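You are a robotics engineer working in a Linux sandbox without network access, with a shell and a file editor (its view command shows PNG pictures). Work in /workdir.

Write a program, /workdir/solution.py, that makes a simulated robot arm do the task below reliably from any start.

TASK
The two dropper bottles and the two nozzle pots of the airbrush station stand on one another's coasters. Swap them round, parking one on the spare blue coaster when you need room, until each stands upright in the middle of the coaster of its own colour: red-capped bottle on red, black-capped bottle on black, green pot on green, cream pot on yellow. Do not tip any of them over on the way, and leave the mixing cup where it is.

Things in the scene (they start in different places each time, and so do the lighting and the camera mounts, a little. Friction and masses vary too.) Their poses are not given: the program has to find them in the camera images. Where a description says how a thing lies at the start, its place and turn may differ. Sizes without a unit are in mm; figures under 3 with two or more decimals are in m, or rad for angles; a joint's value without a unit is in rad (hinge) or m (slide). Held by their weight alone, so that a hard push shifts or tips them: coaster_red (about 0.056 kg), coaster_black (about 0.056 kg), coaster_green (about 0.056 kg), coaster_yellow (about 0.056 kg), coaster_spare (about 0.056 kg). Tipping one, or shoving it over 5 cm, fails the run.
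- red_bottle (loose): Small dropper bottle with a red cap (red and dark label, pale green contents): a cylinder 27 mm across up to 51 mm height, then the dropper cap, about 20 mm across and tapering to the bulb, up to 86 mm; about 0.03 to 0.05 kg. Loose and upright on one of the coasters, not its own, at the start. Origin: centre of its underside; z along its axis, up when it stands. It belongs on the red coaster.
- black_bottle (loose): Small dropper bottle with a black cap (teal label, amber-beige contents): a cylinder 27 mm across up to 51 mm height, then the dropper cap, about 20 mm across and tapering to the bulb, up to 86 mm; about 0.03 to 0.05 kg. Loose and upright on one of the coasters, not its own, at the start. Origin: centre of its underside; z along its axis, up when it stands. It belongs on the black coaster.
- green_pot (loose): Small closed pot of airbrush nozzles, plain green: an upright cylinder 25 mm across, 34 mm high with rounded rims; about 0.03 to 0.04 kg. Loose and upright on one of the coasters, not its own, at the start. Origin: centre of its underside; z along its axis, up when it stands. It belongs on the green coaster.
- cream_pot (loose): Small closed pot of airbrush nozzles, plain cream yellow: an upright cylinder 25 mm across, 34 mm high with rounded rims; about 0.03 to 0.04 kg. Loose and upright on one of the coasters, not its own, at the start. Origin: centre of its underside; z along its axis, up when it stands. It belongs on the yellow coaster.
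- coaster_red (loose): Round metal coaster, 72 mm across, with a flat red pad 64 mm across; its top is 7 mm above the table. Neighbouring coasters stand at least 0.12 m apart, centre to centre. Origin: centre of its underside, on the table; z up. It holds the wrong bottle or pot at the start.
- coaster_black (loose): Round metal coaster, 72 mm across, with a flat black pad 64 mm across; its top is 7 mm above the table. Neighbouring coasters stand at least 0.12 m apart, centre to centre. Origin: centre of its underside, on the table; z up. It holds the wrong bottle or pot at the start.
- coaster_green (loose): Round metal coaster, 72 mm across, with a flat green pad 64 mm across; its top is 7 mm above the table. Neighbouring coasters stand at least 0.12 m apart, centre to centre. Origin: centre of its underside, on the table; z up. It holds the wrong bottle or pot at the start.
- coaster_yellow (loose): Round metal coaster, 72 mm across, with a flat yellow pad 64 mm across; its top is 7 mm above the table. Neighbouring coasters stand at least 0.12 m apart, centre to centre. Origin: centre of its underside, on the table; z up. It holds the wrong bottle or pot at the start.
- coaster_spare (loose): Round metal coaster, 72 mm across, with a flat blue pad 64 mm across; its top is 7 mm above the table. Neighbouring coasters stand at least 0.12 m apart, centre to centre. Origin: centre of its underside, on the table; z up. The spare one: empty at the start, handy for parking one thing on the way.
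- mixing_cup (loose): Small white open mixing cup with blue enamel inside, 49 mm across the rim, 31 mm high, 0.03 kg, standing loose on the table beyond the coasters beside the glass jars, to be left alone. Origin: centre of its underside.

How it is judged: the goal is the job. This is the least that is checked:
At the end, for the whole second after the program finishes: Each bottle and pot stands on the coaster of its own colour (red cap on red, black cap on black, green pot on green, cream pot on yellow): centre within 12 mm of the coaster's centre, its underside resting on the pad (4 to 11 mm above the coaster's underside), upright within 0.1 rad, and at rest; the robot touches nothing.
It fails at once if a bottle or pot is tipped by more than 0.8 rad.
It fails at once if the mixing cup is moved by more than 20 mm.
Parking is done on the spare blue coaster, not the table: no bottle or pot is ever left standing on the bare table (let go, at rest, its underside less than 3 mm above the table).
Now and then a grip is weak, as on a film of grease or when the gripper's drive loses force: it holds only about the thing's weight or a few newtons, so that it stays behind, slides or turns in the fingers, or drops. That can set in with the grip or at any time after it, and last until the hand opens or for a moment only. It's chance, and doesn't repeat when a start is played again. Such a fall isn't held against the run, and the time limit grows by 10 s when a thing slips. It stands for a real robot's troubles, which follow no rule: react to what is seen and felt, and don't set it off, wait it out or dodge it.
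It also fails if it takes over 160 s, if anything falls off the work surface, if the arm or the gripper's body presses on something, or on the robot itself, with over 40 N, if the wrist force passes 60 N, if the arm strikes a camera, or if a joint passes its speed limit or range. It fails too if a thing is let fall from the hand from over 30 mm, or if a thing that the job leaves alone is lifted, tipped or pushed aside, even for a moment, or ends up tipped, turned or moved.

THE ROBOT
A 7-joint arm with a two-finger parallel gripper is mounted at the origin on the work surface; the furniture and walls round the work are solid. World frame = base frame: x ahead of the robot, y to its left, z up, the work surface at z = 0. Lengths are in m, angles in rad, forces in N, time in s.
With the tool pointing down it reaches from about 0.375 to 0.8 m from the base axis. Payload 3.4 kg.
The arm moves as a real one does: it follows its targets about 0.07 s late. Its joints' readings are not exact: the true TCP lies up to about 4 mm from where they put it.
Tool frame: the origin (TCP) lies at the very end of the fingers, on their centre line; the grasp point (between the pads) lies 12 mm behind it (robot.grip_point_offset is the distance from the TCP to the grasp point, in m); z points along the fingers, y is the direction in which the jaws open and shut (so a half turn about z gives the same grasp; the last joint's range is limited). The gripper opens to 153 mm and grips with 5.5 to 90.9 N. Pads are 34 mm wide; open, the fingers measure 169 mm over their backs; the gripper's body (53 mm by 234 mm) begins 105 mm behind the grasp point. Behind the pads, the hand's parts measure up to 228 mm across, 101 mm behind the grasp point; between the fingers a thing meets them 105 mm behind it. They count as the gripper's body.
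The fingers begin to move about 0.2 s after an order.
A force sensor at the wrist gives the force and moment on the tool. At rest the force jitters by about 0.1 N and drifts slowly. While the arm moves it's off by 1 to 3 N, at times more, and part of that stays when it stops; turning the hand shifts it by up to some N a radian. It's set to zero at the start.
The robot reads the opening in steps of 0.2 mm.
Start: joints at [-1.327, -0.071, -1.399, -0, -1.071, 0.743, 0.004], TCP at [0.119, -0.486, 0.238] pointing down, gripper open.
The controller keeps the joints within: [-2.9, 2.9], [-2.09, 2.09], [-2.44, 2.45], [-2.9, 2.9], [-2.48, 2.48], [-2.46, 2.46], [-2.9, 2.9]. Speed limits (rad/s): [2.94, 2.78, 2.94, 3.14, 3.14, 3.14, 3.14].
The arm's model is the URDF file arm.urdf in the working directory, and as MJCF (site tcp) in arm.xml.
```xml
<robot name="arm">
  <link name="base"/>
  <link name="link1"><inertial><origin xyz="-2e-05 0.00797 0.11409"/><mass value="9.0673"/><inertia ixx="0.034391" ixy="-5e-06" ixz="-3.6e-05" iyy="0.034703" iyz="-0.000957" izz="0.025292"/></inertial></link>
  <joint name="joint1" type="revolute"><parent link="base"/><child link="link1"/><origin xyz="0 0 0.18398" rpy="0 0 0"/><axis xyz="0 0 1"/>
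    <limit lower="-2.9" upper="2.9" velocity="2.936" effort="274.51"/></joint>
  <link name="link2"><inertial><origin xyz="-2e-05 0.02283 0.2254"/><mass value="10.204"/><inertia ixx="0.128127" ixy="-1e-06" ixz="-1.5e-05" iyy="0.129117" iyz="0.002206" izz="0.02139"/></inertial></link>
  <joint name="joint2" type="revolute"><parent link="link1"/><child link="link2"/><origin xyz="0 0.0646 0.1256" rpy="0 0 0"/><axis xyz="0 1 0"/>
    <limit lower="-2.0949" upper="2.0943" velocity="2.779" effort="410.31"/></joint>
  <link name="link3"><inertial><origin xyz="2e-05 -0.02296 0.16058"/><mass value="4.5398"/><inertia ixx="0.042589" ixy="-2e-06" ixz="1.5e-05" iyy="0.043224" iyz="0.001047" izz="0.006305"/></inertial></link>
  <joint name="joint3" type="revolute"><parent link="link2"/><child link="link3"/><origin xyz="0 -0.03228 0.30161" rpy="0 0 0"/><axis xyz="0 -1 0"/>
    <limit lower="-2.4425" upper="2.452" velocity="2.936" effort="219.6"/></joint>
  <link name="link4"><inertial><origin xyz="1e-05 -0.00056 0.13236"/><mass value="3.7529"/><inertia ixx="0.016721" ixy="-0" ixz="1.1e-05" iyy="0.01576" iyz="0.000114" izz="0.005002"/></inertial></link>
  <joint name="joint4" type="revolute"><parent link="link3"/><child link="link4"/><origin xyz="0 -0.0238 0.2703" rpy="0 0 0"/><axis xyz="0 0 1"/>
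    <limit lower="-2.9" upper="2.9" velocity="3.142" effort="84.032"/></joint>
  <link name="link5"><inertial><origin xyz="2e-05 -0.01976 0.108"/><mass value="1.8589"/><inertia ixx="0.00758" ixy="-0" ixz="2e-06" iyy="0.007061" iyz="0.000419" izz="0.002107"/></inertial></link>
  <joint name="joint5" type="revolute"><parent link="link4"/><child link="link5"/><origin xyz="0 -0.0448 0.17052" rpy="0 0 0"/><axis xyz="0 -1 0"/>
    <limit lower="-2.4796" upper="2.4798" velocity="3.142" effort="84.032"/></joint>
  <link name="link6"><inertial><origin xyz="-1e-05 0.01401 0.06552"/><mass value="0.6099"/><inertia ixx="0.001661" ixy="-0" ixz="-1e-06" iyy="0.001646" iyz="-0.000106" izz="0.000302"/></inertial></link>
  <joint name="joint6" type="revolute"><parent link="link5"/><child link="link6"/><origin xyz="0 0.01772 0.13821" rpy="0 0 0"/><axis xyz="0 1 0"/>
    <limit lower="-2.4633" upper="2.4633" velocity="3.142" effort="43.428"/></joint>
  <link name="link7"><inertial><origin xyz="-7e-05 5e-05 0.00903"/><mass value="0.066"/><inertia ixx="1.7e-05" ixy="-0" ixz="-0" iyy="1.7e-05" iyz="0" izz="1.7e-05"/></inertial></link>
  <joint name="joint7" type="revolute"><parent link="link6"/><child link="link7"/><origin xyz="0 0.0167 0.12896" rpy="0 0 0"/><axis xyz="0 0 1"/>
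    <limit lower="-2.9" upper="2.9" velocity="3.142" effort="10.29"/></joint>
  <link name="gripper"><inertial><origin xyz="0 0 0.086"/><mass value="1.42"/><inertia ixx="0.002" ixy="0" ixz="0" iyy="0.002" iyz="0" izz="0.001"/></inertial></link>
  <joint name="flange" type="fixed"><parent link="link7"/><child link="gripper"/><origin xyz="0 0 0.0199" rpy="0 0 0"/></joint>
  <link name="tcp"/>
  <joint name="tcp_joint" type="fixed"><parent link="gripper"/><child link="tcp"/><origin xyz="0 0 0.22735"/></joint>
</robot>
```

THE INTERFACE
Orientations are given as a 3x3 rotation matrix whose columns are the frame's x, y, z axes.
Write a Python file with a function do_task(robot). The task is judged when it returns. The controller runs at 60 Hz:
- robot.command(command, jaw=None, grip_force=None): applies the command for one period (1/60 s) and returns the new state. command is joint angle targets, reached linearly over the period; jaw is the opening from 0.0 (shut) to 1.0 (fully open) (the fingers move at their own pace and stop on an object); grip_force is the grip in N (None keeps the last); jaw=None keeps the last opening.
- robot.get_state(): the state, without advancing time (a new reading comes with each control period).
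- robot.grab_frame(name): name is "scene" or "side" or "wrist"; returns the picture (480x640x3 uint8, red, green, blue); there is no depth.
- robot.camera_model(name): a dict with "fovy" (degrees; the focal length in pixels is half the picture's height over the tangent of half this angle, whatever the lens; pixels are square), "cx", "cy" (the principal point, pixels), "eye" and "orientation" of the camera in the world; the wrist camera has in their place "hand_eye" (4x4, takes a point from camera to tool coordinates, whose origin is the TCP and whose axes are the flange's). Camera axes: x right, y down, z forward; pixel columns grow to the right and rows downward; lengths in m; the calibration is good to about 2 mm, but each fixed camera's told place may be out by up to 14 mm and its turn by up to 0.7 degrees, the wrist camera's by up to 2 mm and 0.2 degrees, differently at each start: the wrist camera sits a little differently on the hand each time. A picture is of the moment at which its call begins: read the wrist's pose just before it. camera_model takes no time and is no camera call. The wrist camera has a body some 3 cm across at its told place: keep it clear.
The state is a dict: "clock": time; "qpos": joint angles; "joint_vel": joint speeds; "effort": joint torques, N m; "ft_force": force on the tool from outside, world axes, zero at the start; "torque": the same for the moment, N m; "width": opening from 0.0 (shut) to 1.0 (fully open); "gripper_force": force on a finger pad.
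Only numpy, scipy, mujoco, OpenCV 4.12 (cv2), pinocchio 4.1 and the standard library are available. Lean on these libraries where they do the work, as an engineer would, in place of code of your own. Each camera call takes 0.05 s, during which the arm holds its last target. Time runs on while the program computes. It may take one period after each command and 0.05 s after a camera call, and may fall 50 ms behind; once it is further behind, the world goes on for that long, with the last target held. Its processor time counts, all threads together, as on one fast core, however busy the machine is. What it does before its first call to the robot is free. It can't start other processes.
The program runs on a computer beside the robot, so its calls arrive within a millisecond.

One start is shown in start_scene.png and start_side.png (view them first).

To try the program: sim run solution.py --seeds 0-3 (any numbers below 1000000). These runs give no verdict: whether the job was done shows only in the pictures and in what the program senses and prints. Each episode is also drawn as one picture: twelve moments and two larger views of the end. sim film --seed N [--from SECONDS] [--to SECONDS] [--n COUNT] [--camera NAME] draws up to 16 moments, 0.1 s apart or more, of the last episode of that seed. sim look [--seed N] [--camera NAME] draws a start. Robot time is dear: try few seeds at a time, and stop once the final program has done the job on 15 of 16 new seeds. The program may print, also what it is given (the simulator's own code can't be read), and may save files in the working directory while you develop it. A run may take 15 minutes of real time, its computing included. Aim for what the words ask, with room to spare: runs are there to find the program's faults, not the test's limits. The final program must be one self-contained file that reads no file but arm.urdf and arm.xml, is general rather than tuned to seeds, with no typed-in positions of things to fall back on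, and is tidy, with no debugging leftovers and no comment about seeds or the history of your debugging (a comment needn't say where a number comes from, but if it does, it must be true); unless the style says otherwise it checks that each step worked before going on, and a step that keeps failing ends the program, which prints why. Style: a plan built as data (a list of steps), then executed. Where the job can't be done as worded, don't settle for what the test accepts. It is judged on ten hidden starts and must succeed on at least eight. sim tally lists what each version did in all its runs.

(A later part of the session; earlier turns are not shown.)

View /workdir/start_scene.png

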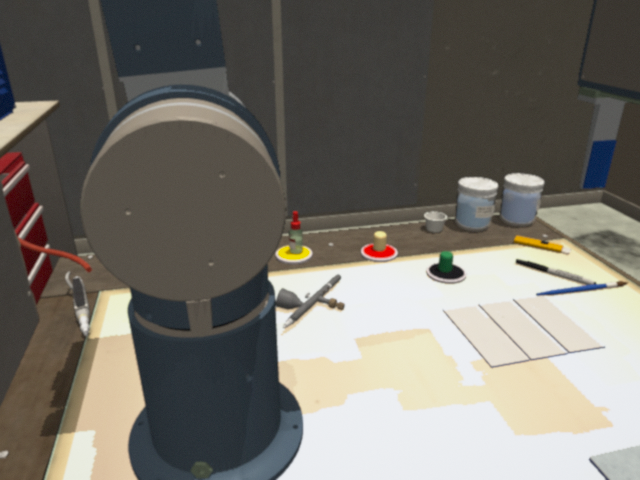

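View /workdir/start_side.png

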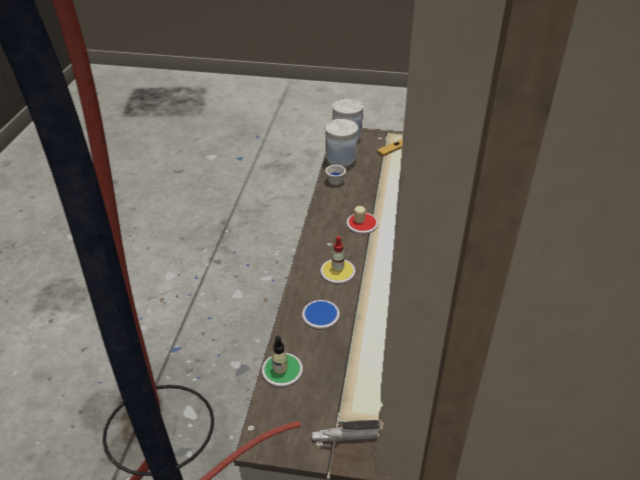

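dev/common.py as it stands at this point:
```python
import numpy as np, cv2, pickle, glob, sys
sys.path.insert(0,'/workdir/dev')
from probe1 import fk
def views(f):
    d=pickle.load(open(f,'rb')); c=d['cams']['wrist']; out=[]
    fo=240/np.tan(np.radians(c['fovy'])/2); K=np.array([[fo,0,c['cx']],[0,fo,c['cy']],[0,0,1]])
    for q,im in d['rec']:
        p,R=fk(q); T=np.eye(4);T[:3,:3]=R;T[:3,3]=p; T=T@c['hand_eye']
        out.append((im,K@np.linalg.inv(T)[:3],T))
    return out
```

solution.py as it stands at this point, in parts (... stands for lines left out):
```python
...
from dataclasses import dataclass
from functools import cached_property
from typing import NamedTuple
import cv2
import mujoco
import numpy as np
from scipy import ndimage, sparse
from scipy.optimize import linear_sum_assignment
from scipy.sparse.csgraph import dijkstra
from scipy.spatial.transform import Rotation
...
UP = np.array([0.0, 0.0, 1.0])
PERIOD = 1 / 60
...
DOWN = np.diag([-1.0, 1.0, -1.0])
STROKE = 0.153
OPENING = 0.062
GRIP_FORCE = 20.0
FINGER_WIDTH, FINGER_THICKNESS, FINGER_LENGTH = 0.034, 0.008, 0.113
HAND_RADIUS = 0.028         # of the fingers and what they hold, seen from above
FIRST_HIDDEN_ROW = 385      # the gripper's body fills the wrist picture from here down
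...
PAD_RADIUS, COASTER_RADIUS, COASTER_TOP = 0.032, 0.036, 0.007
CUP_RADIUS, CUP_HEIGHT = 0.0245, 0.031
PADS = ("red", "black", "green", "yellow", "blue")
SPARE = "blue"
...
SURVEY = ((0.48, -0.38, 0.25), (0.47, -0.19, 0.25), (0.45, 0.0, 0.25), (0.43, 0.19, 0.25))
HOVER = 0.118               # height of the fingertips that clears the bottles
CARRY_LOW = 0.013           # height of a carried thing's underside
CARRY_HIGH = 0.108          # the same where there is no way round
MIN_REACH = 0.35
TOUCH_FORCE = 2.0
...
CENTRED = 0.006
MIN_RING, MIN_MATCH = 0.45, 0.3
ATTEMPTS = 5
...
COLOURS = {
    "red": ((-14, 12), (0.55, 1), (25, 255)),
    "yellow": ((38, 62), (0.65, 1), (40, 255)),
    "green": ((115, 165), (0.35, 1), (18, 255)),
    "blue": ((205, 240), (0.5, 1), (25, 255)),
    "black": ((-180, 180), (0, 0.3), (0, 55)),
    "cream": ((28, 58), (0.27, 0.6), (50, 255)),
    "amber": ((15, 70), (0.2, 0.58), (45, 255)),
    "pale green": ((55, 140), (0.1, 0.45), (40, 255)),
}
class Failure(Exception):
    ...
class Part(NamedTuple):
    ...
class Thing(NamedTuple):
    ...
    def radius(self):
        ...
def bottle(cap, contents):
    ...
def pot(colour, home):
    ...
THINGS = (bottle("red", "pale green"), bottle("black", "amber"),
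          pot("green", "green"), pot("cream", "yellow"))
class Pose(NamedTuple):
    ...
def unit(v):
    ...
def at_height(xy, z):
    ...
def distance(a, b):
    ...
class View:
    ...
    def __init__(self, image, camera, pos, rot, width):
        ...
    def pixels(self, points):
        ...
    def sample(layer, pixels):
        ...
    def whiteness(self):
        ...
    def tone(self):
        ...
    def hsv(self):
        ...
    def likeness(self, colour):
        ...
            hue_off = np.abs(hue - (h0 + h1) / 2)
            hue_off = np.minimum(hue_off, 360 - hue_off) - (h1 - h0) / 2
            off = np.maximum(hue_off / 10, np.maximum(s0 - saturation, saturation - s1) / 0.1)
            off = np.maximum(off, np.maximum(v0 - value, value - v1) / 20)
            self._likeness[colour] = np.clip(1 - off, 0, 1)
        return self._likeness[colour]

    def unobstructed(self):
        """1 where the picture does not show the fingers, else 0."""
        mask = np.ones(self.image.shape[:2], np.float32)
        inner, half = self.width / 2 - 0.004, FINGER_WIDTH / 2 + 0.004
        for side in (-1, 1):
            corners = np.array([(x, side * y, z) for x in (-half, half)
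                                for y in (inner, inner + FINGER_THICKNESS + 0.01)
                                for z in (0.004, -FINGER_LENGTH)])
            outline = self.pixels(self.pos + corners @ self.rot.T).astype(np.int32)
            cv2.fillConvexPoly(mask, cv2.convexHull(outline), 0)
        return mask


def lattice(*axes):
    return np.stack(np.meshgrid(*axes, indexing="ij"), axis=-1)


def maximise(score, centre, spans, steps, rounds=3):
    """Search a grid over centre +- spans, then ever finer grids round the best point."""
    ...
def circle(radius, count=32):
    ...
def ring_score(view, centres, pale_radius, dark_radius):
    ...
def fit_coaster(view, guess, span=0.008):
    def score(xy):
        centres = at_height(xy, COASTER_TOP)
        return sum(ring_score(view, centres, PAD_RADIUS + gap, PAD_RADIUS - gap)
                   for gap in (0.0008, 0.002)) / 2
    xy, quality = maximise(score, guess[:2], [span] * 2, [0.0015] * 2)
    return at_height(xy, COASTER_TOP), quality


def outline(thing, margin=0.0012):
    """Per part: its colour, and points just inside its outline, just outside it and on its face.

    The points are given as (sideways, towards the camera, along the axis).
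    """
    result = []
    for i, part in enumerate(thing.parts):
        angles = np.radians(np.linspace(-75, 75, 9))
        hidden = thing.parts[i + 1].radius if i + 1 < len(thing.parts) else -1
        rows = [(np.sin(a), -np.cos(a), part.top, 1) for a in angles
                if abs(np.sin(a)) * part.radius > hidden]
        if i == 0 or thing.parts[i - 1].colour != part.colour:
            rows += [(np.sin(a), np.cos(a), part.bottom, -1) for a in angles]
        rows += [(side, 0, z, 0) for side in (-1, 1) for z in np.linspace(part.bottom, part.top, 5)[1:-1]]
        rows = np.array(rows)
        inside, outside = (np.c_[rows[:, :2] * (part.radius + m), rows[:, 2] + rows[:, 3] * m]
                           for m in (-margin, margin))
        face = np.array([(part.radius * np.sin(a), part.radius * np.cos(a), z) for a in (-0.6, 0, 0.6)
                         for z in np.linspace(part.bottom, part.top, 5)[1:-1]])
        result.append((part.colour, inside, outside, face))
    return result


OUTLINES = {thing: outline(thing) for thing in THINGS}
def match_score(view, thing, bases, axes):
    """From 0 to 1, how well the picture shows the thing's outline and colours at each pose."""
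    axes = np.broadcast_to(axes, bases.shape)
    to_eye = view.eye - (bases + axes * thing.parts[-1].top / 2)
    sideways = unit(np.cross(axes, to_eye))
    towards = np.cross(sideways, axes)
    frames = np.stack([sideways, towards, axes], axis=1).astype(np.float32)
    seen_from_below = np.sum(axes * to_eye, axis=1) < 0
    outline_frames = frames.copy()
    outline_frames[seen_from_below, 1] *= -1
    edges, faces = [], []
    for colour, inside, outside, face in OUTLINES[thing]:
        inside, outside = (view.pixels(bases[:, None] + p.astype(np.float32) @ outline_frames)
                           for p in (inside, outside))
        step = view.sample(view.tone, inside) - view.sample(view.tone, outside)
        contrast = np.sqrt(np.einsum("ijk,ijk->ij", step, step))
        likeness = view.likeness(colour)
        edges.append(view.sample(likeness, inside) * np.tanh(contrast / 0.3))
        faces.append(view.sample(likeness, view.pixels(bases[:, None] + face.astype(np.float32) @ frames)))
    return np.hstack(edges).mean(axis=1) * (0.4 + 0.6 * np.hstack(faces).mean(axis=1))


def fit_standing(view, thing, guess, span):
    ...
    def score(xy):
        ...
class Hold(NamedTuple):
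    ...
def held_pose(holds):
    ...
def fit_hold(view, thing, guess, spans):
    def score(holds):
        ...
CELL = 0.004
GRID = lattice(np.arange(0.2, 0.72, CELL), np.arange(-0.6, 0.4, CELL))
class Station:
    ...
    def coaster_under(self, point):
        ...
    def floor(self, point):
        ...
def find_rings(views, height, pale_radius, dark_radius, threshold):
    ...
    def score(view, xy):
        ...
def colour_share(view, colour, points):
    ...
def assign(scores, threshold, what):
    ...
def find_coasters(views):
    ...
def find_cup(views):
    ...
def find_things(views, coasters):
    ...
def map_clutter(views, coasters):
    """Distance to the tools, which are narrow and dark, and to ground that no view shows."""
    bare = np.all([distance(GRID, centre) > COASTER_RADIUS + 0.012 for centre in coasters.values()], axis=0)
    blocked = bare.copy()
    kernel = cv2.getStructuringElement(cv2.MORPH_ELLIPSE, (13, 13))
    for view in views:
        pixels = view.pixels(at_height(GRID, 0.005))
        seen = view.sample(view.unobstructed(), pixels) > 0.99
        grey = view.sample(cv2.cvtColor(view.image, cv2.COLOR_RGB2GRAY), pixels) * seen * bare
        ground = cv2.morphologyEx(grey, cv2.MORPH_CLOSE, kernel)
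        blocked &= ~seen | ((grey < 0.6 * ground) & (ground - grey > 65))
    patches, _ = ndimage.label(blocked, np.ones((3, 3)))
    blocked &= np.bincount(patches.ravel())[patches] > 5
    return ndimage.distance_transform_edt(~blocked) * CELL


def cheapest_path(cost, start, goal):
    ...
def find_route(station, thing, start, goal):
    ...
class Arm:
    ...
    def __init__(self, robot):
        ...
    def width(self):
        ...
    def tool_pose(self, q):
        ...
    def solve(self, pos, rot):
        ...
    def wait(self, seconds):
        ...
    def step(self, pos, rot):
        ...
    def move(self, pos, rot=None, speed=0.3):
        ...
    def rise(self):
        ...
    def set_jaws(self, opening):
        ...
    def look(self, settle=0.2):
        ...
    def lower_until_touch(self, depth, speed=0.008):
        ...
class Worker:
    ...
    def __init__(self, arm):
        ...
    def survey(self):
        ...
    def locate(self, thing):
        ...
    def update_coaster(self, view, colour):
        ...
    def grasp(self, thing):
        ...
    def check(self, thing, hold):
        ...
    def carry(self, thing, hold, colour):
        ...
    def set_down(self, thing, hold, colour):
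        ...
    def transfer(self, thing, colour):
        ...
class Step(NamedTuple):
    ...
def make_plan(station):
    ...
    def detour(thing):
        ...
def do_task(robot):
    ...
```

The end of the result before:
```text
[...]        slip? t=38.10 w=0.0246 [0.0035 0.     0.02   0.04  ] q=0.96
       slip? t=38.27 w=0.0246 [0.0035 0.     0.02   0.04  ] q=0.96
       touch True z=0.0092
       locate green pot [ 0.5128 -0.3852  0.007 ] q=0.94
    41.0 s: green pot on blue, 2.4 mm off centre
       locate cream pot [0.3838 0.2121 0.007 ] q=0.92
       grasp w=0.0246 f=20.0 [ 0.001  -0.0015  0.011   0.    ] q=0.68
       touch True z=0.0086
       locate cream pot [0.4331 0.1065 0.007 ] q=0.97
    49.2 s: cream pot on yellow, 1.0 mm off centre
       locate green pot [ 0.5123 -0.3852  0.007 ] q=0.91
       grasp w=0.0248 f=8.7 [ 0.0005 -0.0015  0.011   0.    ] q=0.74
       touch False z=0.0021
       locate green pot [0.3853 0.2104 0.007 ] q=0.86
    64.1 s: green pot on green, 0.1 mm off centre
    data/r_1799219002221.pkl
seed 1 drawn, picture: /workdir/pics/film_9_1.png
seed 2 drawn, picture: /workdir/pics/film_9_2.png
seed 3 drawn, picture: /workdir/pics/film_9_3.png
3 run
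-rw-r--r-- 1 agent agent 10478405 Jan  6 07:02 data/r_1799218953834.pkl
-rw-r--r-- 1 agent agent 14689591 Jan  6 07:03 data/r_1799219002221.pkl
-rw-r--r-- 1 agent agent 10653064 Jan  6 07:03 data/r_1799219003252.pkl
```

```bash
cd /workdir; cat >> dev/common.py <<'E'
sys.path.insert(0,'/workdir')
import solution as S
np.set_printoptions(precision=4,suppress=True,linewidth=200)
def load(f):
    d=pickle.load(open(f,'rb')); V=[]
    for st,j in d['frames']:
        im=np.zeros((480,640,3),np.uint8); im[:385]=cv2.imdecode(j,1)[...,::-1]
        v=S.View(im,d['cam'],*fk(st['qpos']),st['width']*S.STROKE); v.t=st['clock']; v.raw=im; v.st=st; V.append(v)
    return V,d['log']
def grips(V):
    out=[];cur=[]
    for v in V:
        if v.width<0.04: cur.append(v)
        elif cur: out.append(cur);cur=[]
    return out+([cur] if cur else [])
def draw(v,thing,base,axis,box=(200,220,340,385),k=3):
    im=cv2.resize(v.raw[box[1]:box[3],box[0]:box[2]],None,fx=k,fy=k,interpolation=cv2.INTER_CUBIC)
    im=(255*(im/255.)**0.7).astype(np.uint8)
    if thing is None: return im
    te=v.eye-(base+axis*thing.parts[-1].top/2); s=S.unit(np.cross(axis,te)); t=np.cross(s,axis)*np.sign(axis@te)
    for c,i,o,f in S.OUTLINES[thing]:
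        for p in v.pixels(base+((i+o)/2)@np.array([s,t,axis])):
            cv2.circle(im,tuple(int(x) for x in (p+.5-box[:2])*k),1,(255,0,255),-1)
    return im
def sheet(ims,n,name='data/m.png'):
    ims=ims+[ims[0]*0]*(-len(ims)%n); cv2.imwrite(name,np.vstack([np.hstack(ims[i:i+n]) for i in range(0,len(ims),n)])[...,::-1])
E
cat > dev/t5.py <<'E'
from common import *
ims=[]
V,L=load('data/r_1799219002221.pkl')
T=S.THINGS
for g,th in zip(grips(V),[T[0],T[1],T[0],T[2],T[3],T[2]]):
    if len(ims)==6: 
        ims+= [] 
    for v in (g[0],g[len(g)//2]):
        h,q=S.fit_hold(v,th,S.Hold(0,0,th.grip_height,0),(.006,.006,0,0)); b,a=S.held_pose(h)
        ims.append(draw(v,th,v.pos+v.rot@b,v.rot@a))
sheet(ims,4)
for r in L[(L[:,0]>51)][::8]: print(f'{r[0]:.2f} w={r[1]*153:.1f} f={r[2]:.1f} fz={r[5]:.1f}',end=' | ')
print()
for r in L[(L[:,0]>10.5)&(L[:,0]<12.5)][::2]: print(f'{r[0]:.2f} z={fk(r[6:13])[0][2]*1000:.1f} fz={r[5]:.1f}',end=' | ')
print()
for r in L[(L[:,0]>18.7)&(L[:,0]<20.5)][::2]: print(f'{r[0]:.2f} z={fk(r[6:13])[0][2]*1000:.1f} fz={r[5]:.1f}',end=' | ')
E
python dev/t5.py
```

View /workdir/data/m.png

```text
51.02 w=62.1 f=0.0 fz=-0.0 | 51.20 w=62.1 f=0.0 fz=0.0 | 51.33 w=62.1 f=0.0 fz=1.2 | 51.47 w=62.1 f=0.0 fz=1.3 | 51.60 w=62.1 f=0.0 fz=0.4 | 51.73 w=62.1 f=0.0 fz=-0.6 | 51.87 w=62.1 f=0.0 fz=-1.0 | 52.00 w=62.1 f=0.0 fz=-0.3 | 52.13 w=62.1 f=0.0 fz=0.1 | 52.27 w=51.4 f=0.0 fz=-0.0 | 52.40 w=24.6 f=20.0 fz=2.1 | 52.53 w=24.6 f=20.0 fz=3.8 | 52.72 w=24.8 f=4.8 fz=0.4 | 52.85 w=24.8 f=4.8 fz=-1.5 | 52.98 w=24.8 f=4.8 fz=-1.6 | 53.12 w=24.8 f=4.8 fz=-0.7 | 53.25 w=24.8 f=4.8 fz=-0.3 | 53.38 w=24.8 f=4.8 fz=0.3 | 53.52 w=24.8 f=4.8 fz=0.2 | 53.65 w=24.8 f=4.8 fz=-0.5 | 53.83 w=24.8 f=4.8 fz=-0.6 | 54.02 w=24.8 f=4.8 fz=-0.8 | 54.20 w=24.8 f=4.8 fz=-0.2 | 54.38 w=24.8 f=4.8 fz=-0.6 | 54.57 w=24.8 f=4.8 fz=-0.5 | 54.80 w=24.8 f=4.8 fz=-0.2 | 54.98 w=24.8 f=4.8 fz=0.1 | 55.17 w=24.8 f=4.8 fz=-0.6 | 55.35 w=24.8 f=4.8 fz=0.1 | 55.53 w=24.8 f=4.8 fz=-0.8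 | 55.72 w=24.8 f=4.8 fz=-0.5 | 55.90 w=24.8 f=4.8 fz=-0.2 | 56.13 w=24.8 f=4.8 fz=-0.8 | 56.32 w=24.8 f=4.8 fz=-0.3 | 56.50 w=24.8 f=4.8 fz=-0.3 | 56.68 w=24.8 f=4.8 fz=-0.4 | 56.87 w=24.8 f=4.8 fz=-0.3 | 57.05 w=24.8 f=4.8 fz=-0.3 | 57.23 w=24.8 f=4.8 fz=0.2 | 57.47 w=24.8 f=4.8 fz=-0.3 | 57.65 w=24.8 f=4.8 fz=-0.9 | 57.83 w=24.8 f=4.8 fz=-0.7 | 58.02 w=24.8 f=4.8 fz=-0.7 | 58.20 w=24.8 f=4.8 fz=-0.3 | 58.38 w=24.8 f=4.8 fz=-0.3 | 58.57 w=24.8 f=4.8 fz=-0.1 | 58.80 w=24.8 f=4.8 fz=-0.6 | 58.98 w=24.8 f=4.8 fz=-0.6 | 59.17 w=24.8 f=4.8 fz=-0.6 | 59.35 w=24.8 f=4.8 fz=-0.6 | 59.53 w=24.8 f=4.8 fz=-0.4 | 59.72 w=24.8 f=4.8 fz=-0.1 | 59.90 w=24.8 f=4.8 fz=-0.3 | 60.08 w=24.8 f=4.8 fz=-0.6 | 60.27 w=24.8 f=4.8 fz=-0.5 | 60.40 w=24.8 f=4.8 fz=0.1 | 60.53 w=24.8 f=4.8 fz=1.4 | 60.67 w=24.8 f=4.8 fz=-0.6 | 60.80 w=24.8 f=4.8 fz=-1.0 | 60.93 w=24.8 f=4.8 fz=-0.8 | 61.07 w=24.8 f=4.8 fz=-1.2 | 61.20 w=24.8 f=4.8 fz=-0.3 | 61.33 w=24.8 f=4.8 fz=-0.1 | 61.47 w=24.8 f=4.8 fz=-0.3 | 61.60 w=24.8 f=4.8 fz=0.1 | 61.73 w=24.8 f=4.8 fz=-0.2 | 61.87 w=24.8 f=4.8 fz=-0.4 | 62.00 w=24.8 f=4.8 fz=0.4 | 62.13 w=24.8 f=4.8 fz=0.4 | 62.27 w=24.8 f=4.8 fz=0.3 | 62.40 w=24.8 f=4.8 fz=0.4 | 62.53 w=24.8 f=4.8 fz=0.4 | 62.67 w=24.8 f=4.8 fz=0.4 | 62.80 w=38.5 f=0.0 fz=0.2 | 62.93 w=59.7 f=0.0 fz=-0.0 | 63.07 w=61.9 f=0.0 fz=-0.0 | 63.20 w=61.9 f=0.0 fz=0.1 | 63.33 w=62.1 f=0.0 fz=-1.2 | 63.47 w=62.1 f=0.0 fz=-1.8 | 63.60 w=62.1 f=0.0 fz=-0.4 | 63.73 w=62.1 f=0.0 fz=3.0 | 63.87 w=62.1 f=0.0 fz=1.4 | 64.00 w=62.1 f=0.0 fz=-0.9 | 64.13 w=62.1 f=0.0 fz=-0.2 | 
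10.52 z=37.1 fz=-0.4 | 10.55 z=37.0 fz=-0.5 | 10.63 z=37.0 fz=-1.3 | 10.67 z=37.1 fz=-0.8 | 10.70 z=37.1 fz=-0.7 | 10.78 z=37.0 fz=-1.1 | 10.82 z=37.0 fz=-0.3 | 10.85 z=37.0 fz=-0.8 | 10.88 z=37.0 fz=-0.8 | 10.97 z=36.9 fz=-0.9 | 11.00 z=36.9 fz=-0.8 | 11.03 z=36.9 fz=-0.7 | 11.07 z=37.0 fz=-0.9 | 11.10 z=37.0 fz=-0.7 | 11.13 z=36.9 fz=-0.8 | 11.17 z=36.8 fz=-0.8 | 11.25 z=36.8 fz=-0.8 | 11.28 z=36.8 fz=-0.8 | 11.32 z=36.7 fz=-0.6 | 11.35 z=36.4 fz=-0.5 | 11.38 z=36.0 fz=-0.6 | 11.42 z=35.6 fz=-0.9 | 11.45 z=35.3 fz=-0.9 | 11.48 z=35.2 fz=-1.0 | 11.52 z=35.2 fz=-0.9 | 11.55 z=35.2 fz=-0.9 | 11.58 z=35.1 fz=-0.6 | 11.62 z=35.0 fz=-0.5 | 11.65 z=34.8 fz=-0.7 | 11.68 z=34.5 fz=-0.9 | 11.72 z=34.2 fz=-0.9 | 11.75 z=33.8 fz=-1.0 | 11.78 z=33.5 fz=-0.9 | 11.82 z=33.2 fz=-1.1 | 11.85 z=33.0 fz=5.1 | 11.88 z=32.9 fz=10.8 | 11.92 z=33.0 fz=3.2 | 11.95 z=33.1 fz=-0.1 | 11.98 z=33.0 fz=0.3 | 12.02 z=33.0 fz=0.5 | 12.05 z=33.0 fz=0.4 | 12.08 z=33.0 fz=-0.2 | 12.12 z=33.0 fz=-0.3 | 12.15 z=33.0 fz=-0.3 | 12.18 z=33.0 fz=-0.3 | 12.22 z=33.0 fz=-0.5 | 12.25 z=33.0 fz=-0.4 | 12.28 z=33.0 fz=-0.4 | 12.32 z=33.0 fz=-0.5 | 12.35 z=33.0 fz=-0.4 | 12.38 z=33.0 fz=-0.3 | 12.42 z=33.0 fz=-0.4 | 12.45 z=33.0 fz=-0.3 | 12.48 z=33.0 fz=-0.4 | 
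18.72 z=37.0 fz=-0.8 | 18.75 z=37.0 fz=-1.0 | 18.78 z=37.0 fz=-0.7 | 18.87 z=37.0 fz=-0.5 | 18.90 z=37.0 fz=-0.4 | 18.93 z=37.0 fz=-0.2 | 18.97 z=37.0 fz=-0.2 | 19.05 z=37.0 fz=-0.6 | 19.08 z=37.0 fz=-0.6 | 19.12 z=37.0 fz=-0.5 | 19.20 z=36.9 fz=-0.6 | 19.23 z=36.9 fz=0.3 | 19.27 z=36.9 fz=0.7 | 19.30 z=36.9 fz=-0.2 | 19.33 z=37.0 fz=-0.4 | 19.37 z=37.0 fz=-0.4 | 19.40 z=37.0 fz=-0.7 | 19.43 z=37.0 fz=-0.3 | 19.47 z=37.0 fz=-0.4 | 19.55 z=37.0 fz=-0.6 | 19.58 z=37.0 fz=-0.6 | 19.62 z=36.9 fz=0.9 | 19.65 z=36.8 fz=16.1 | 19.68 z=36.7 fz=24.0 | 19.72 z=36.7 fz=20.8 | 19.75 z=36.8 fz=18.8 | 19.78 z=36.8 fz=18.7 | 19.82 z=36.8 fz=18.7 | 19.85 z=36.8 fz=18.8 | 19.88 z=36.8 fz=18.7 | 19.92 z=36.7 fz=19.2 | 19.95 z=36.7 fz=22.0 | 19.98 z=36.7 fz=25.4 | 20.02 z=36.7 fz=23.7 | 20.05 z=36.7 fz=21.7 | 20.08 z=36.7 fz=21.9 | 20.12 z=36.7 fz=21.7 | 20.15 z=36.7 fz=21.7 | 20.18 z=36.6 fz=0.1 | 20.22 z=36.4 fz=0.9 | 20.25 z=36.0 fz=-0.3 | 20.28 z=35.6 fz=-0.7 | 20.32 z=35.3 fz=-0.5 | 20.35 z=35.0 fz=-0.4 | 20.38 z=34.8 fz=-0.6 | 20.42 z=34.7 fz=-0.6 | 20.45 z=34.6 fz=-0.4 | 20.48 z=34.6 fz=-0.3 |
```

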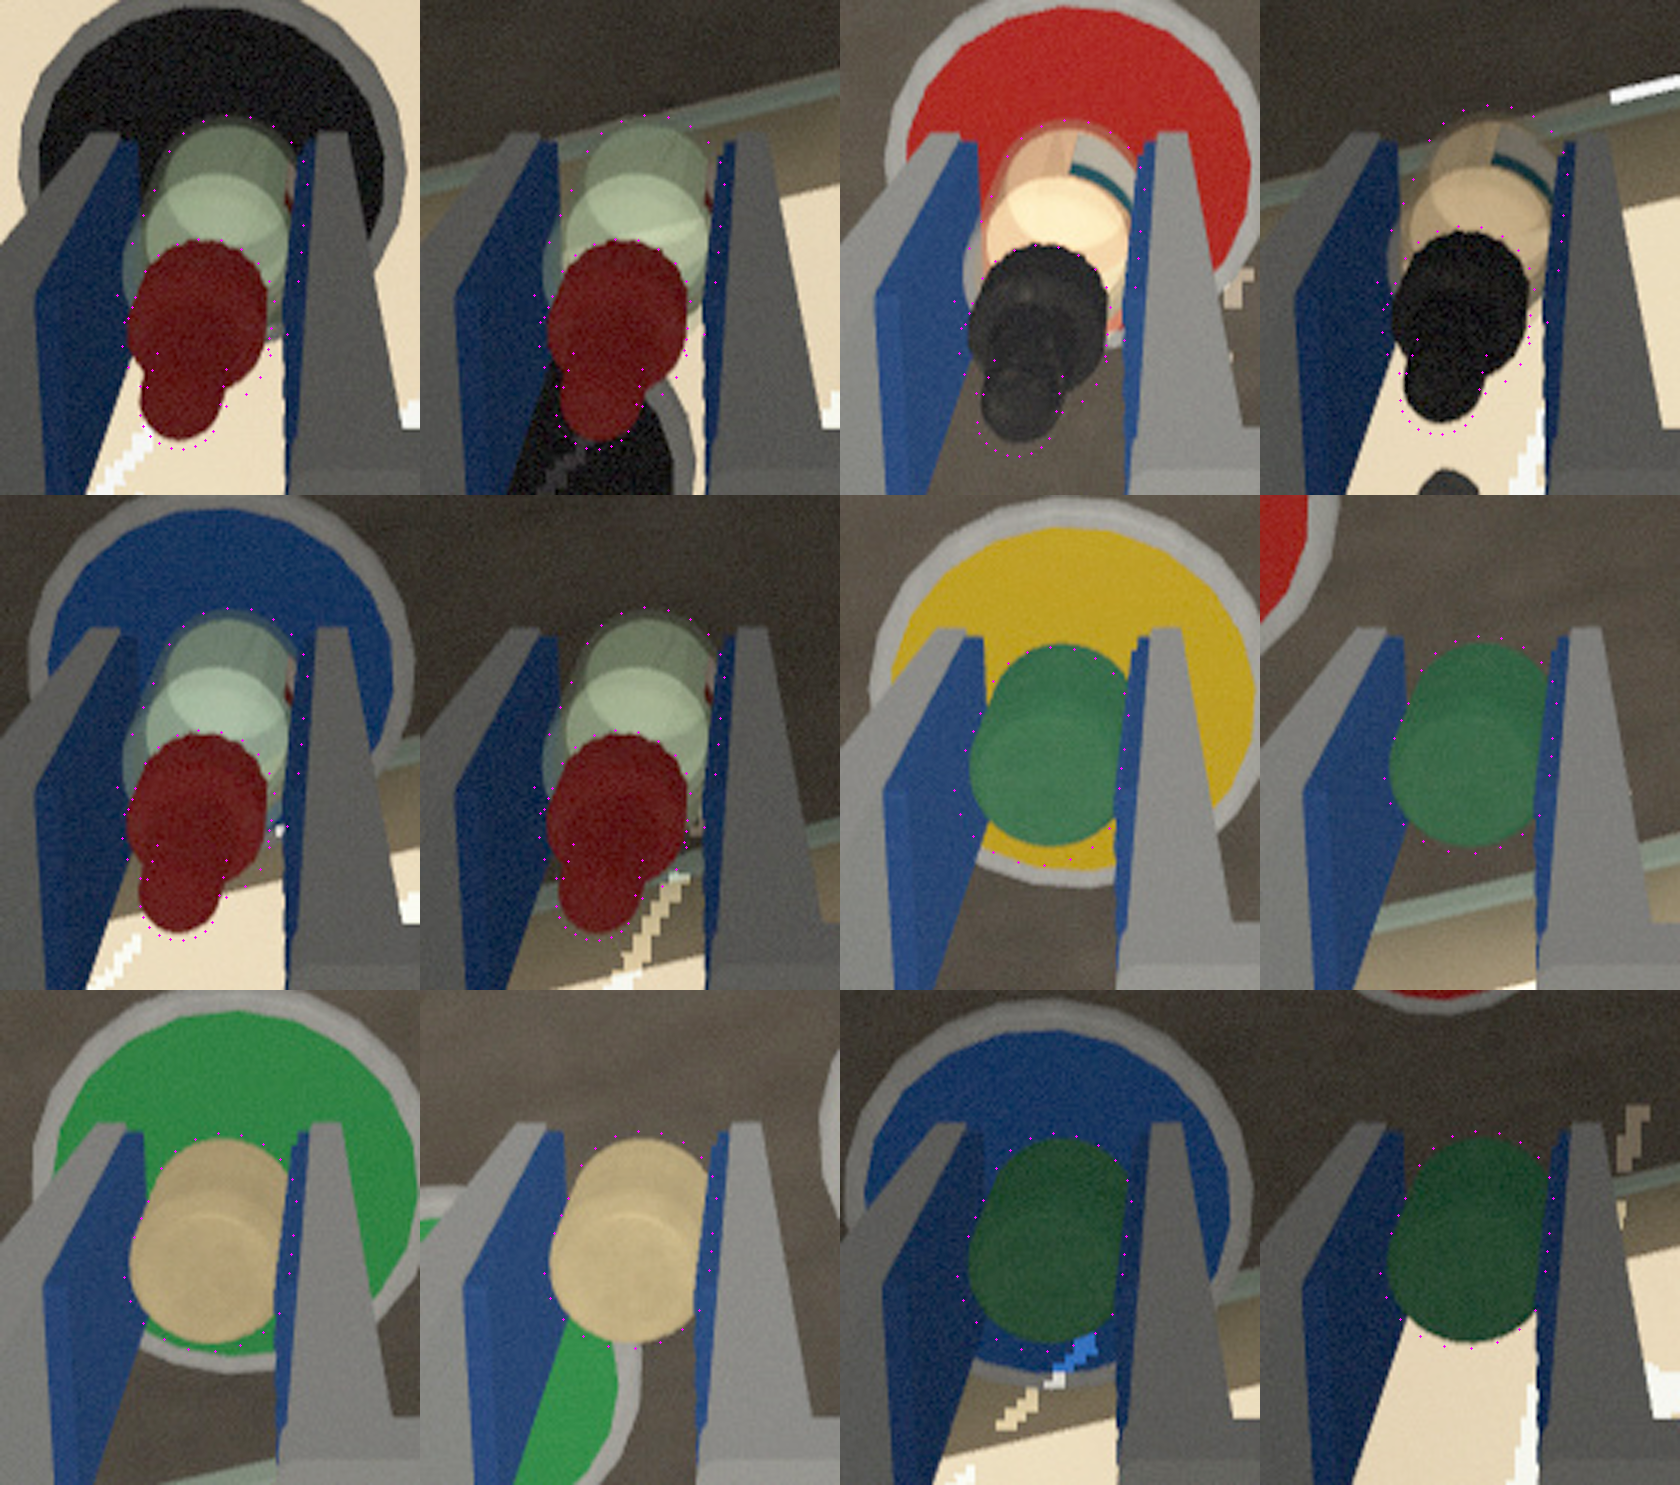

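```bash
cd /workdir; python - <<'E'
s=open('solution.py').read()
a=s.index('    def unobstructed(self):'); b=s.index('def lattice')
s=s[:a]+'''    def clear_of_fingers(self, sides):
        """0 where the picture shows the fingers on the given sides of the tool's y axis, else 1."""
        mask = np.ones(self.image.shape[:2], np.float32)
        inner, half = self.width / 2 - 0.002, FINGER_WIDTH / 2 + 0.002
        for side in sides:
            corners = np.array([(x, side * y, z) for x in (-half, half)
                                for y in (inner, inner + FINGER_THICKNESS + 0.006)
                                for z in (0.002, -FINGER_LENGTH)])
            corners = self.pixels(self.pos + corners @ self.rot.T).astype(np.int32)
            cv2.fillConvexPoly(mask, cv2.convexHull(corners), 0)
        return mask

    @cached_property
    def visible(self):
        """0 where the finger on the camera's side hides things, else 1."""
        return self.clear_of_fingers([np.sign((self.eye - self.pos) @ self.rot[:, 1])])


'''+s[b:]
s=s.replace('view.unobstructed()','view.clear_of_fingers((-1, 1))')
s=s.replace('''    edges, faces = [], []
''','''    edges, weights, faces = [], [], []
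''')
s=s.replace('''        faces.append(view''','''        weights.append(view.sample(view.visible, outside))
        faces.append(view''')
s=s.replace('''    return np.hstack(edges).mean(axis=1) * (0.4 + 0.6 * np.hstack(faces).mean(axis=1))''','''    edges, weights, faces = (np.hstack(a) for a in (edges, weights, faces))
    seen = np.maximum(weights.sum(axis=1), 0.6 * weights.shape[1])
    return (edges * weights).sum(axis=1) / seen * (0.4 + 0.6 * faces.mean(axis=1))''')
s=s.replace('margin=0.0012','margin=0.0008')
open('solution.py','w').write(s)
E
cat > dev/t6.py <<'E'
from common import *
T=S.THINGS
runs={'data/r_1799218953834.pkl':[2,3,0,1,2],'data/r_1799219003252.pkl':[0,1,2,3,0],'data/r_1799219002221.pkl':[0,1,0,2,3,2]}
data=[]
for f,o in runs.items():
    V,L=load(f)
    for g,k in zip(grips(V),o):
        data+= [(k,g[0]),(k,g[1])]
        print(k,g[0].pos[2]-T[k].grip_height,g[1].pos[2]-T[k].grip_height)
def total(ks,mk,x):
    tot=[]
    for k,v in data:
        if k in ks:
            th=mk(k,x); S.OUTLINES[th]=S.outline(th,0.0006)
            def score(h):
                b,a=S.held_pose(h); return S.match_score(v,th,v.pos+b@v.rot.T,a@v.rot.T)
            tot.append(S.maximise(score,(0.001,-0.001,th.grip_height,0),(.003,.003,0,0),(.001,.001,1,1))[1])
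    return np.mean(tot)
def opt(ks,mk,x):
    x=np.array(x,float);best=total(ks,mk,x);print(best)
    for st in (1,1,.5,.5,.25):
        for i in range(len(x)):
            for d in(st,-st):
                y=x.copy();y[i]+=d;t=total(ks,mk,y)
                if t>best:best,x=t,y;break
    print(best,x)
P=S.Part
opt((2,3),lambda k,x:T[k]._replace(parts=(P(x[0]/1e3,x[1]/1e3,x[2]/1e3,T[k].parts[0].colour),)),[1,33,12.5])
opt((0,1),lambda k,x:T[k]._replace(parts=(P(x[0]/1e3,x[1]/1e3,x[2]/1e3,T[k].parts[0].colour),P(x[3]/1e3,x[4]/1e3,x[5]/1e3,T[k].parts[1].colour),P(x[4]/1e3,x[6]/1e3,x[7]/1e3,T[k].parts[1].colour))),[1,47,13,52,65,9.5,83,4.7])
E
python dev/t6.py
```

```text
2 0.008436203309751544 0.014712319796656142
3 0.008420097622792982 0.10795289024680295
0 0.00835348113519651 0.013518485289597808
1 0.008364274801900627 0.013598926129762899
2 0.008368752190227379 0.013268526137666447
0 0.0089966305495544 0.014757475385739537
1 0.008407929921643013 0.013550105272835004
2 0.008458483984848508 0.01469485107231545
3 0.008438748392527905 0.014704895406509693
0 0.00830170469036575 0.01354573258886179
0 0.0083579781385529 0.013515580199736497
1 0.008900246132511967 0.01472612289086455
0 0.009035167620351024 0.01472299777577301
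2 0.008445777211863164 0.014687182301145085
3 0.00846466364548466 0.014703289850048411
2 0.008169923886927565 0.10799629188295397
0.5540233161300421
0.8971663564443588 [ 4.  32.  11.5]
0.6670562364161015
0.7731753587722778 [ 3.5  43.75 12.   54.25 63.   10.   82.25  5.2 ]
```

```bash
cd /workdir; sed -i 's/(0.001,-0.001,th.grip_height,0)/(0.001,-0.001,th.grip_height+0.0015,0)/; s/S.outline(th,0.0006)/S.outline(th)/; s/^        print(k,g.*//' dev/t6.py; python dev/t6.py
cat > dev/t7.py <<'E'
from common import *
V,L=load('data/r_1799219002221.pkl')
for r in L[(L[:,0]>51.6)&(L[:,0]<52.7)][::2]: print(f'{r[0]:.2f} z={fk(r[6:13])[0][2]*1000:.1f} w={r[1]*153:.0f} j={r[13]:.1f} fz={r[5]:.1f}',end=' | ')
print()
for r in L[(L[:,0]>42.7)&(L[:,0]<45)][::3]: print(f'{r[0]:.2f} z={fk(r[6:13])[0][2]*1000:.1f} w={r[1]*153:.0f} j={r[13]:.1f} fz={r[5]:.1f}',end=' | ')
ims=[]
for f in sys.argv[1:]:
    V=load(f)[0][:4]
    co=S.find_coasters(V);th=S.find_things(V,co);cup=S.find_cup(V);cl=S.map_clutter(V,co);st=S.Station(co,th,cup,cl)
    im=np.dstack([np.clip(cl/0.03,0,1)*200]*3).astype(np.uint8); im=cv2.resize(im,None,fx=4,fy=4,interpolation=cv2.INTER_NEAREST)
    px=lambda p:tuple(int(x) for x in ((p[:2]-S.GRID[0,0])*1000+2)[::-1])
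    for c in co.values(): cv2.circle(im,px(c),36,(0,0,255),1)
    cv2.circle(im,px(cup),25,(0,255,0),2)
    for s in S.make_plan(st):
        p,h=S.find_route(st,s[0],st.things[s[0]],co[s[1]]); st.things[s[0]]=co[s[1]]
        cv2.polylines(im,[np.array([px(x) for x in p])],False,(255,0,0),1)
    ims.append(im[::-1,::-1])
    for v in V[2:]: ims.append(cv2.resize(v.raw[:385,:],(1000,520)))
sheet([cv2.resize(i,None,fx=.65,fy=.65,interpolation=cv2.INTER_AREA) for i in ims],3)
E
python dev/t7.py data/r_*
```

View /workdir/data/m.png

```text
0.6507968939840794
0.9337155818939209 [ 1.5 30.  11.5]
0.7535583861172199
0.8056405149400234 [ 2.25 47.25 12.   54.75 64.25 10.   84.25  5.2 ]
51.62 z=69.8 w=62 j=0.4 fz=0.1 | 51.65 z=61.1 w=62 j=0.4 fz=-1.2 | 51.68 z=52.8 w=62 j=0.4 fz=-0.2 | 51.72 z=45.0 w=62 j=0.4 fz=-0.7 | 51.75 z=37.8 w=62 j=0.4 fz=-0.6 | 51.78 z=31.6 w=62 j=0.4 fz=-1.3 | 51.82 z=26.3 w=62 j=0.4 fz=-0.9 | 51.85 z=22.1 w=62 j=0.4 fz=-1.4 | 51.88 z=19.0 w=62 j=0.4 fz=-0.9 | 51.92 z=16.9 w=62 j=0.4 fz=-1.2 | 51.95 z=15.9 w=62 j=0.4 fz=-1.1 | 51.98 z=15.8 w=62 j=0.4 fz=-0.6 | 52.02 z=16.1 w=62 j=0.0 fz=-0.1 | 52.05 z=16.7 w=62 j=0.0 fz=-0.1 | 52.08 z=17.4 w=62 j=0.0 fz=-0.3 | 52.12 z=18.1 w=62 j=0.0 fz=0.0 | 52.15 z=18.7 w=62 j=0.0 fz=0.1 | 52.18 z=19.1 w=62 j=0.0 fz=0.3 | 52.22 z=19.3 w=60 j=0.0 fz=-0.0 | 52.25 z=19.4 w=54 j=0.0 fz=-0.2 | 52.28 z=19.4 w=48 j=0.0 fz=-0.2 | 52.32 z=19.4 w=42 j=0.0 fz=-0.1 | 52.35 z=19.4 w=34 j=0.0 fz=-0.2 | 52.38 z=19.3 w=27 j=0.0 fz=0.0 | 52.42 z=19.3 w=25 j=0.0 fz=2.8 | 52.45 z=19.3 w=25 j=0.0 fz=3.0 | 52.48 z=19.3 w=25 j=0.0 fz=2.4 | 52.52 z=19.3 w=25 j=0.0 fz=3.4 | 52.55 z=19.3 w=25 j=0.0 fz=3.9 | 52.58 z=19.2 w=25 j=0.0 fz=0.3 | 52.67 z=18.8 w=25 j=0.0 fz=0.3 | 
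42.72 z=117.9 w=62 j=0.4 fz=-0.0 | 42.77 z=117.9 w=62 j=0.4 fz=0.0 | 42.82 z=117.9 w=62 j=0.4 fz=-0.3 | 42.87 z=117.9 w=62 j=0.4 fz=-0.7 | 42.92 z=117.8 w=62 j=0.4 fz=-0.2 | 42.97 z=117.9 w=62 j=0.4 fz=0.1 | 43.02 z=117.9 w=62 j=0.4 fz=-0.1 | 43.07 z=117.9 w=62 j=0.4 fz=-0.3 | 43.12 z=117.9 w=62 j=0.4 fz=-0.0 | 43.17 z=117.9 w=62 j=0.4 fz=0.1 | 43.22 z=117.9 w=62 j=0.4 fz=0.2 | 43.32 z=118.0 w=62 j=0.4 fz=-0.1 | 43.37 z=118.0 w=62 j=0.4 fz=0.1 | 43.42 z=117.9 w=62 j=0.4 fz=-0.0 | 43.47 z=117.3 w=62 j=0.4 fz=1.3 | 43.52 z=115.1 w=62 j=0.4 fz=1.0 | 43.57 z=110.6 w=62 j=0.4 fz=1.5 | 43.62 z=103.3 w=62 j=0.4 fz=1.2 | 43.67 z=93.6 w=62 j=0.4 fz=1.0 | 43.72 z=82.0 w=62 j=0.4 fz=0.7 | 43.77 z=69.7 w=62 j=0.4 fz=0.5 | 43.82 z=57.3 w=62 j=0.4 fz=-1.0 | 43.87 z=45.7 w=62 j=0.4 fz=-1.0 | 43.92 z=35.4 w=62 j=0.4 fz=-1.3 | 43.97 z=27.1 w=62 j=0.4 fz=-1.3 | 44.02 z=21.1 w=62 j=0.4 fz=-1.5 | 44.07 z=17.5 w=62 j=0.4 fz=-1.5 | 44.12 z=16.2 w=62 j=0.4 fz=-1.3 | 44.17 z=16.4 w=62 j=0.0 fz=-0.7 | 44.22 z=17.3 w=62 j=0.0 fz=-0.4 | 44.27 z=18.3 w=62 j=0.0 fz=-0.0 | 44.32 z=19.0 w=62 j=0.0 fz=0.1 | 44.37 z=19.4 w=60 j=0.0 fz=0.2 | 44.42 z=19.5 w=51 j=0.0 fz=-0.2 | 44.47 z=19.5 w=42 j=0.0 fz=-0.1 | 44.52 z=19.5 w=31 j=0.0 fz=-0.1 | 44.57 z=19.5 w=25 j=0.0 fz=0.2 | 44.62 z=19.5 w=25 j=0.0 fz=0.4 | 44.67 z=19.5 w=25 j=0.0 fz=0.2 | 44.72 z=19.5 w=25 j=0.0 fz=0.1 | 44.82 z=19.5 w=25 j=0.0 fz=0.3 | 44.87 z=19.6 w=25 j=0.0 fz=-1.3 | 44.92 z=20.9 w=25 j=0.0 fz=-1.2 | 44.97 z=23.3 w=25 j=0.0 fz=-0.5 |
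```

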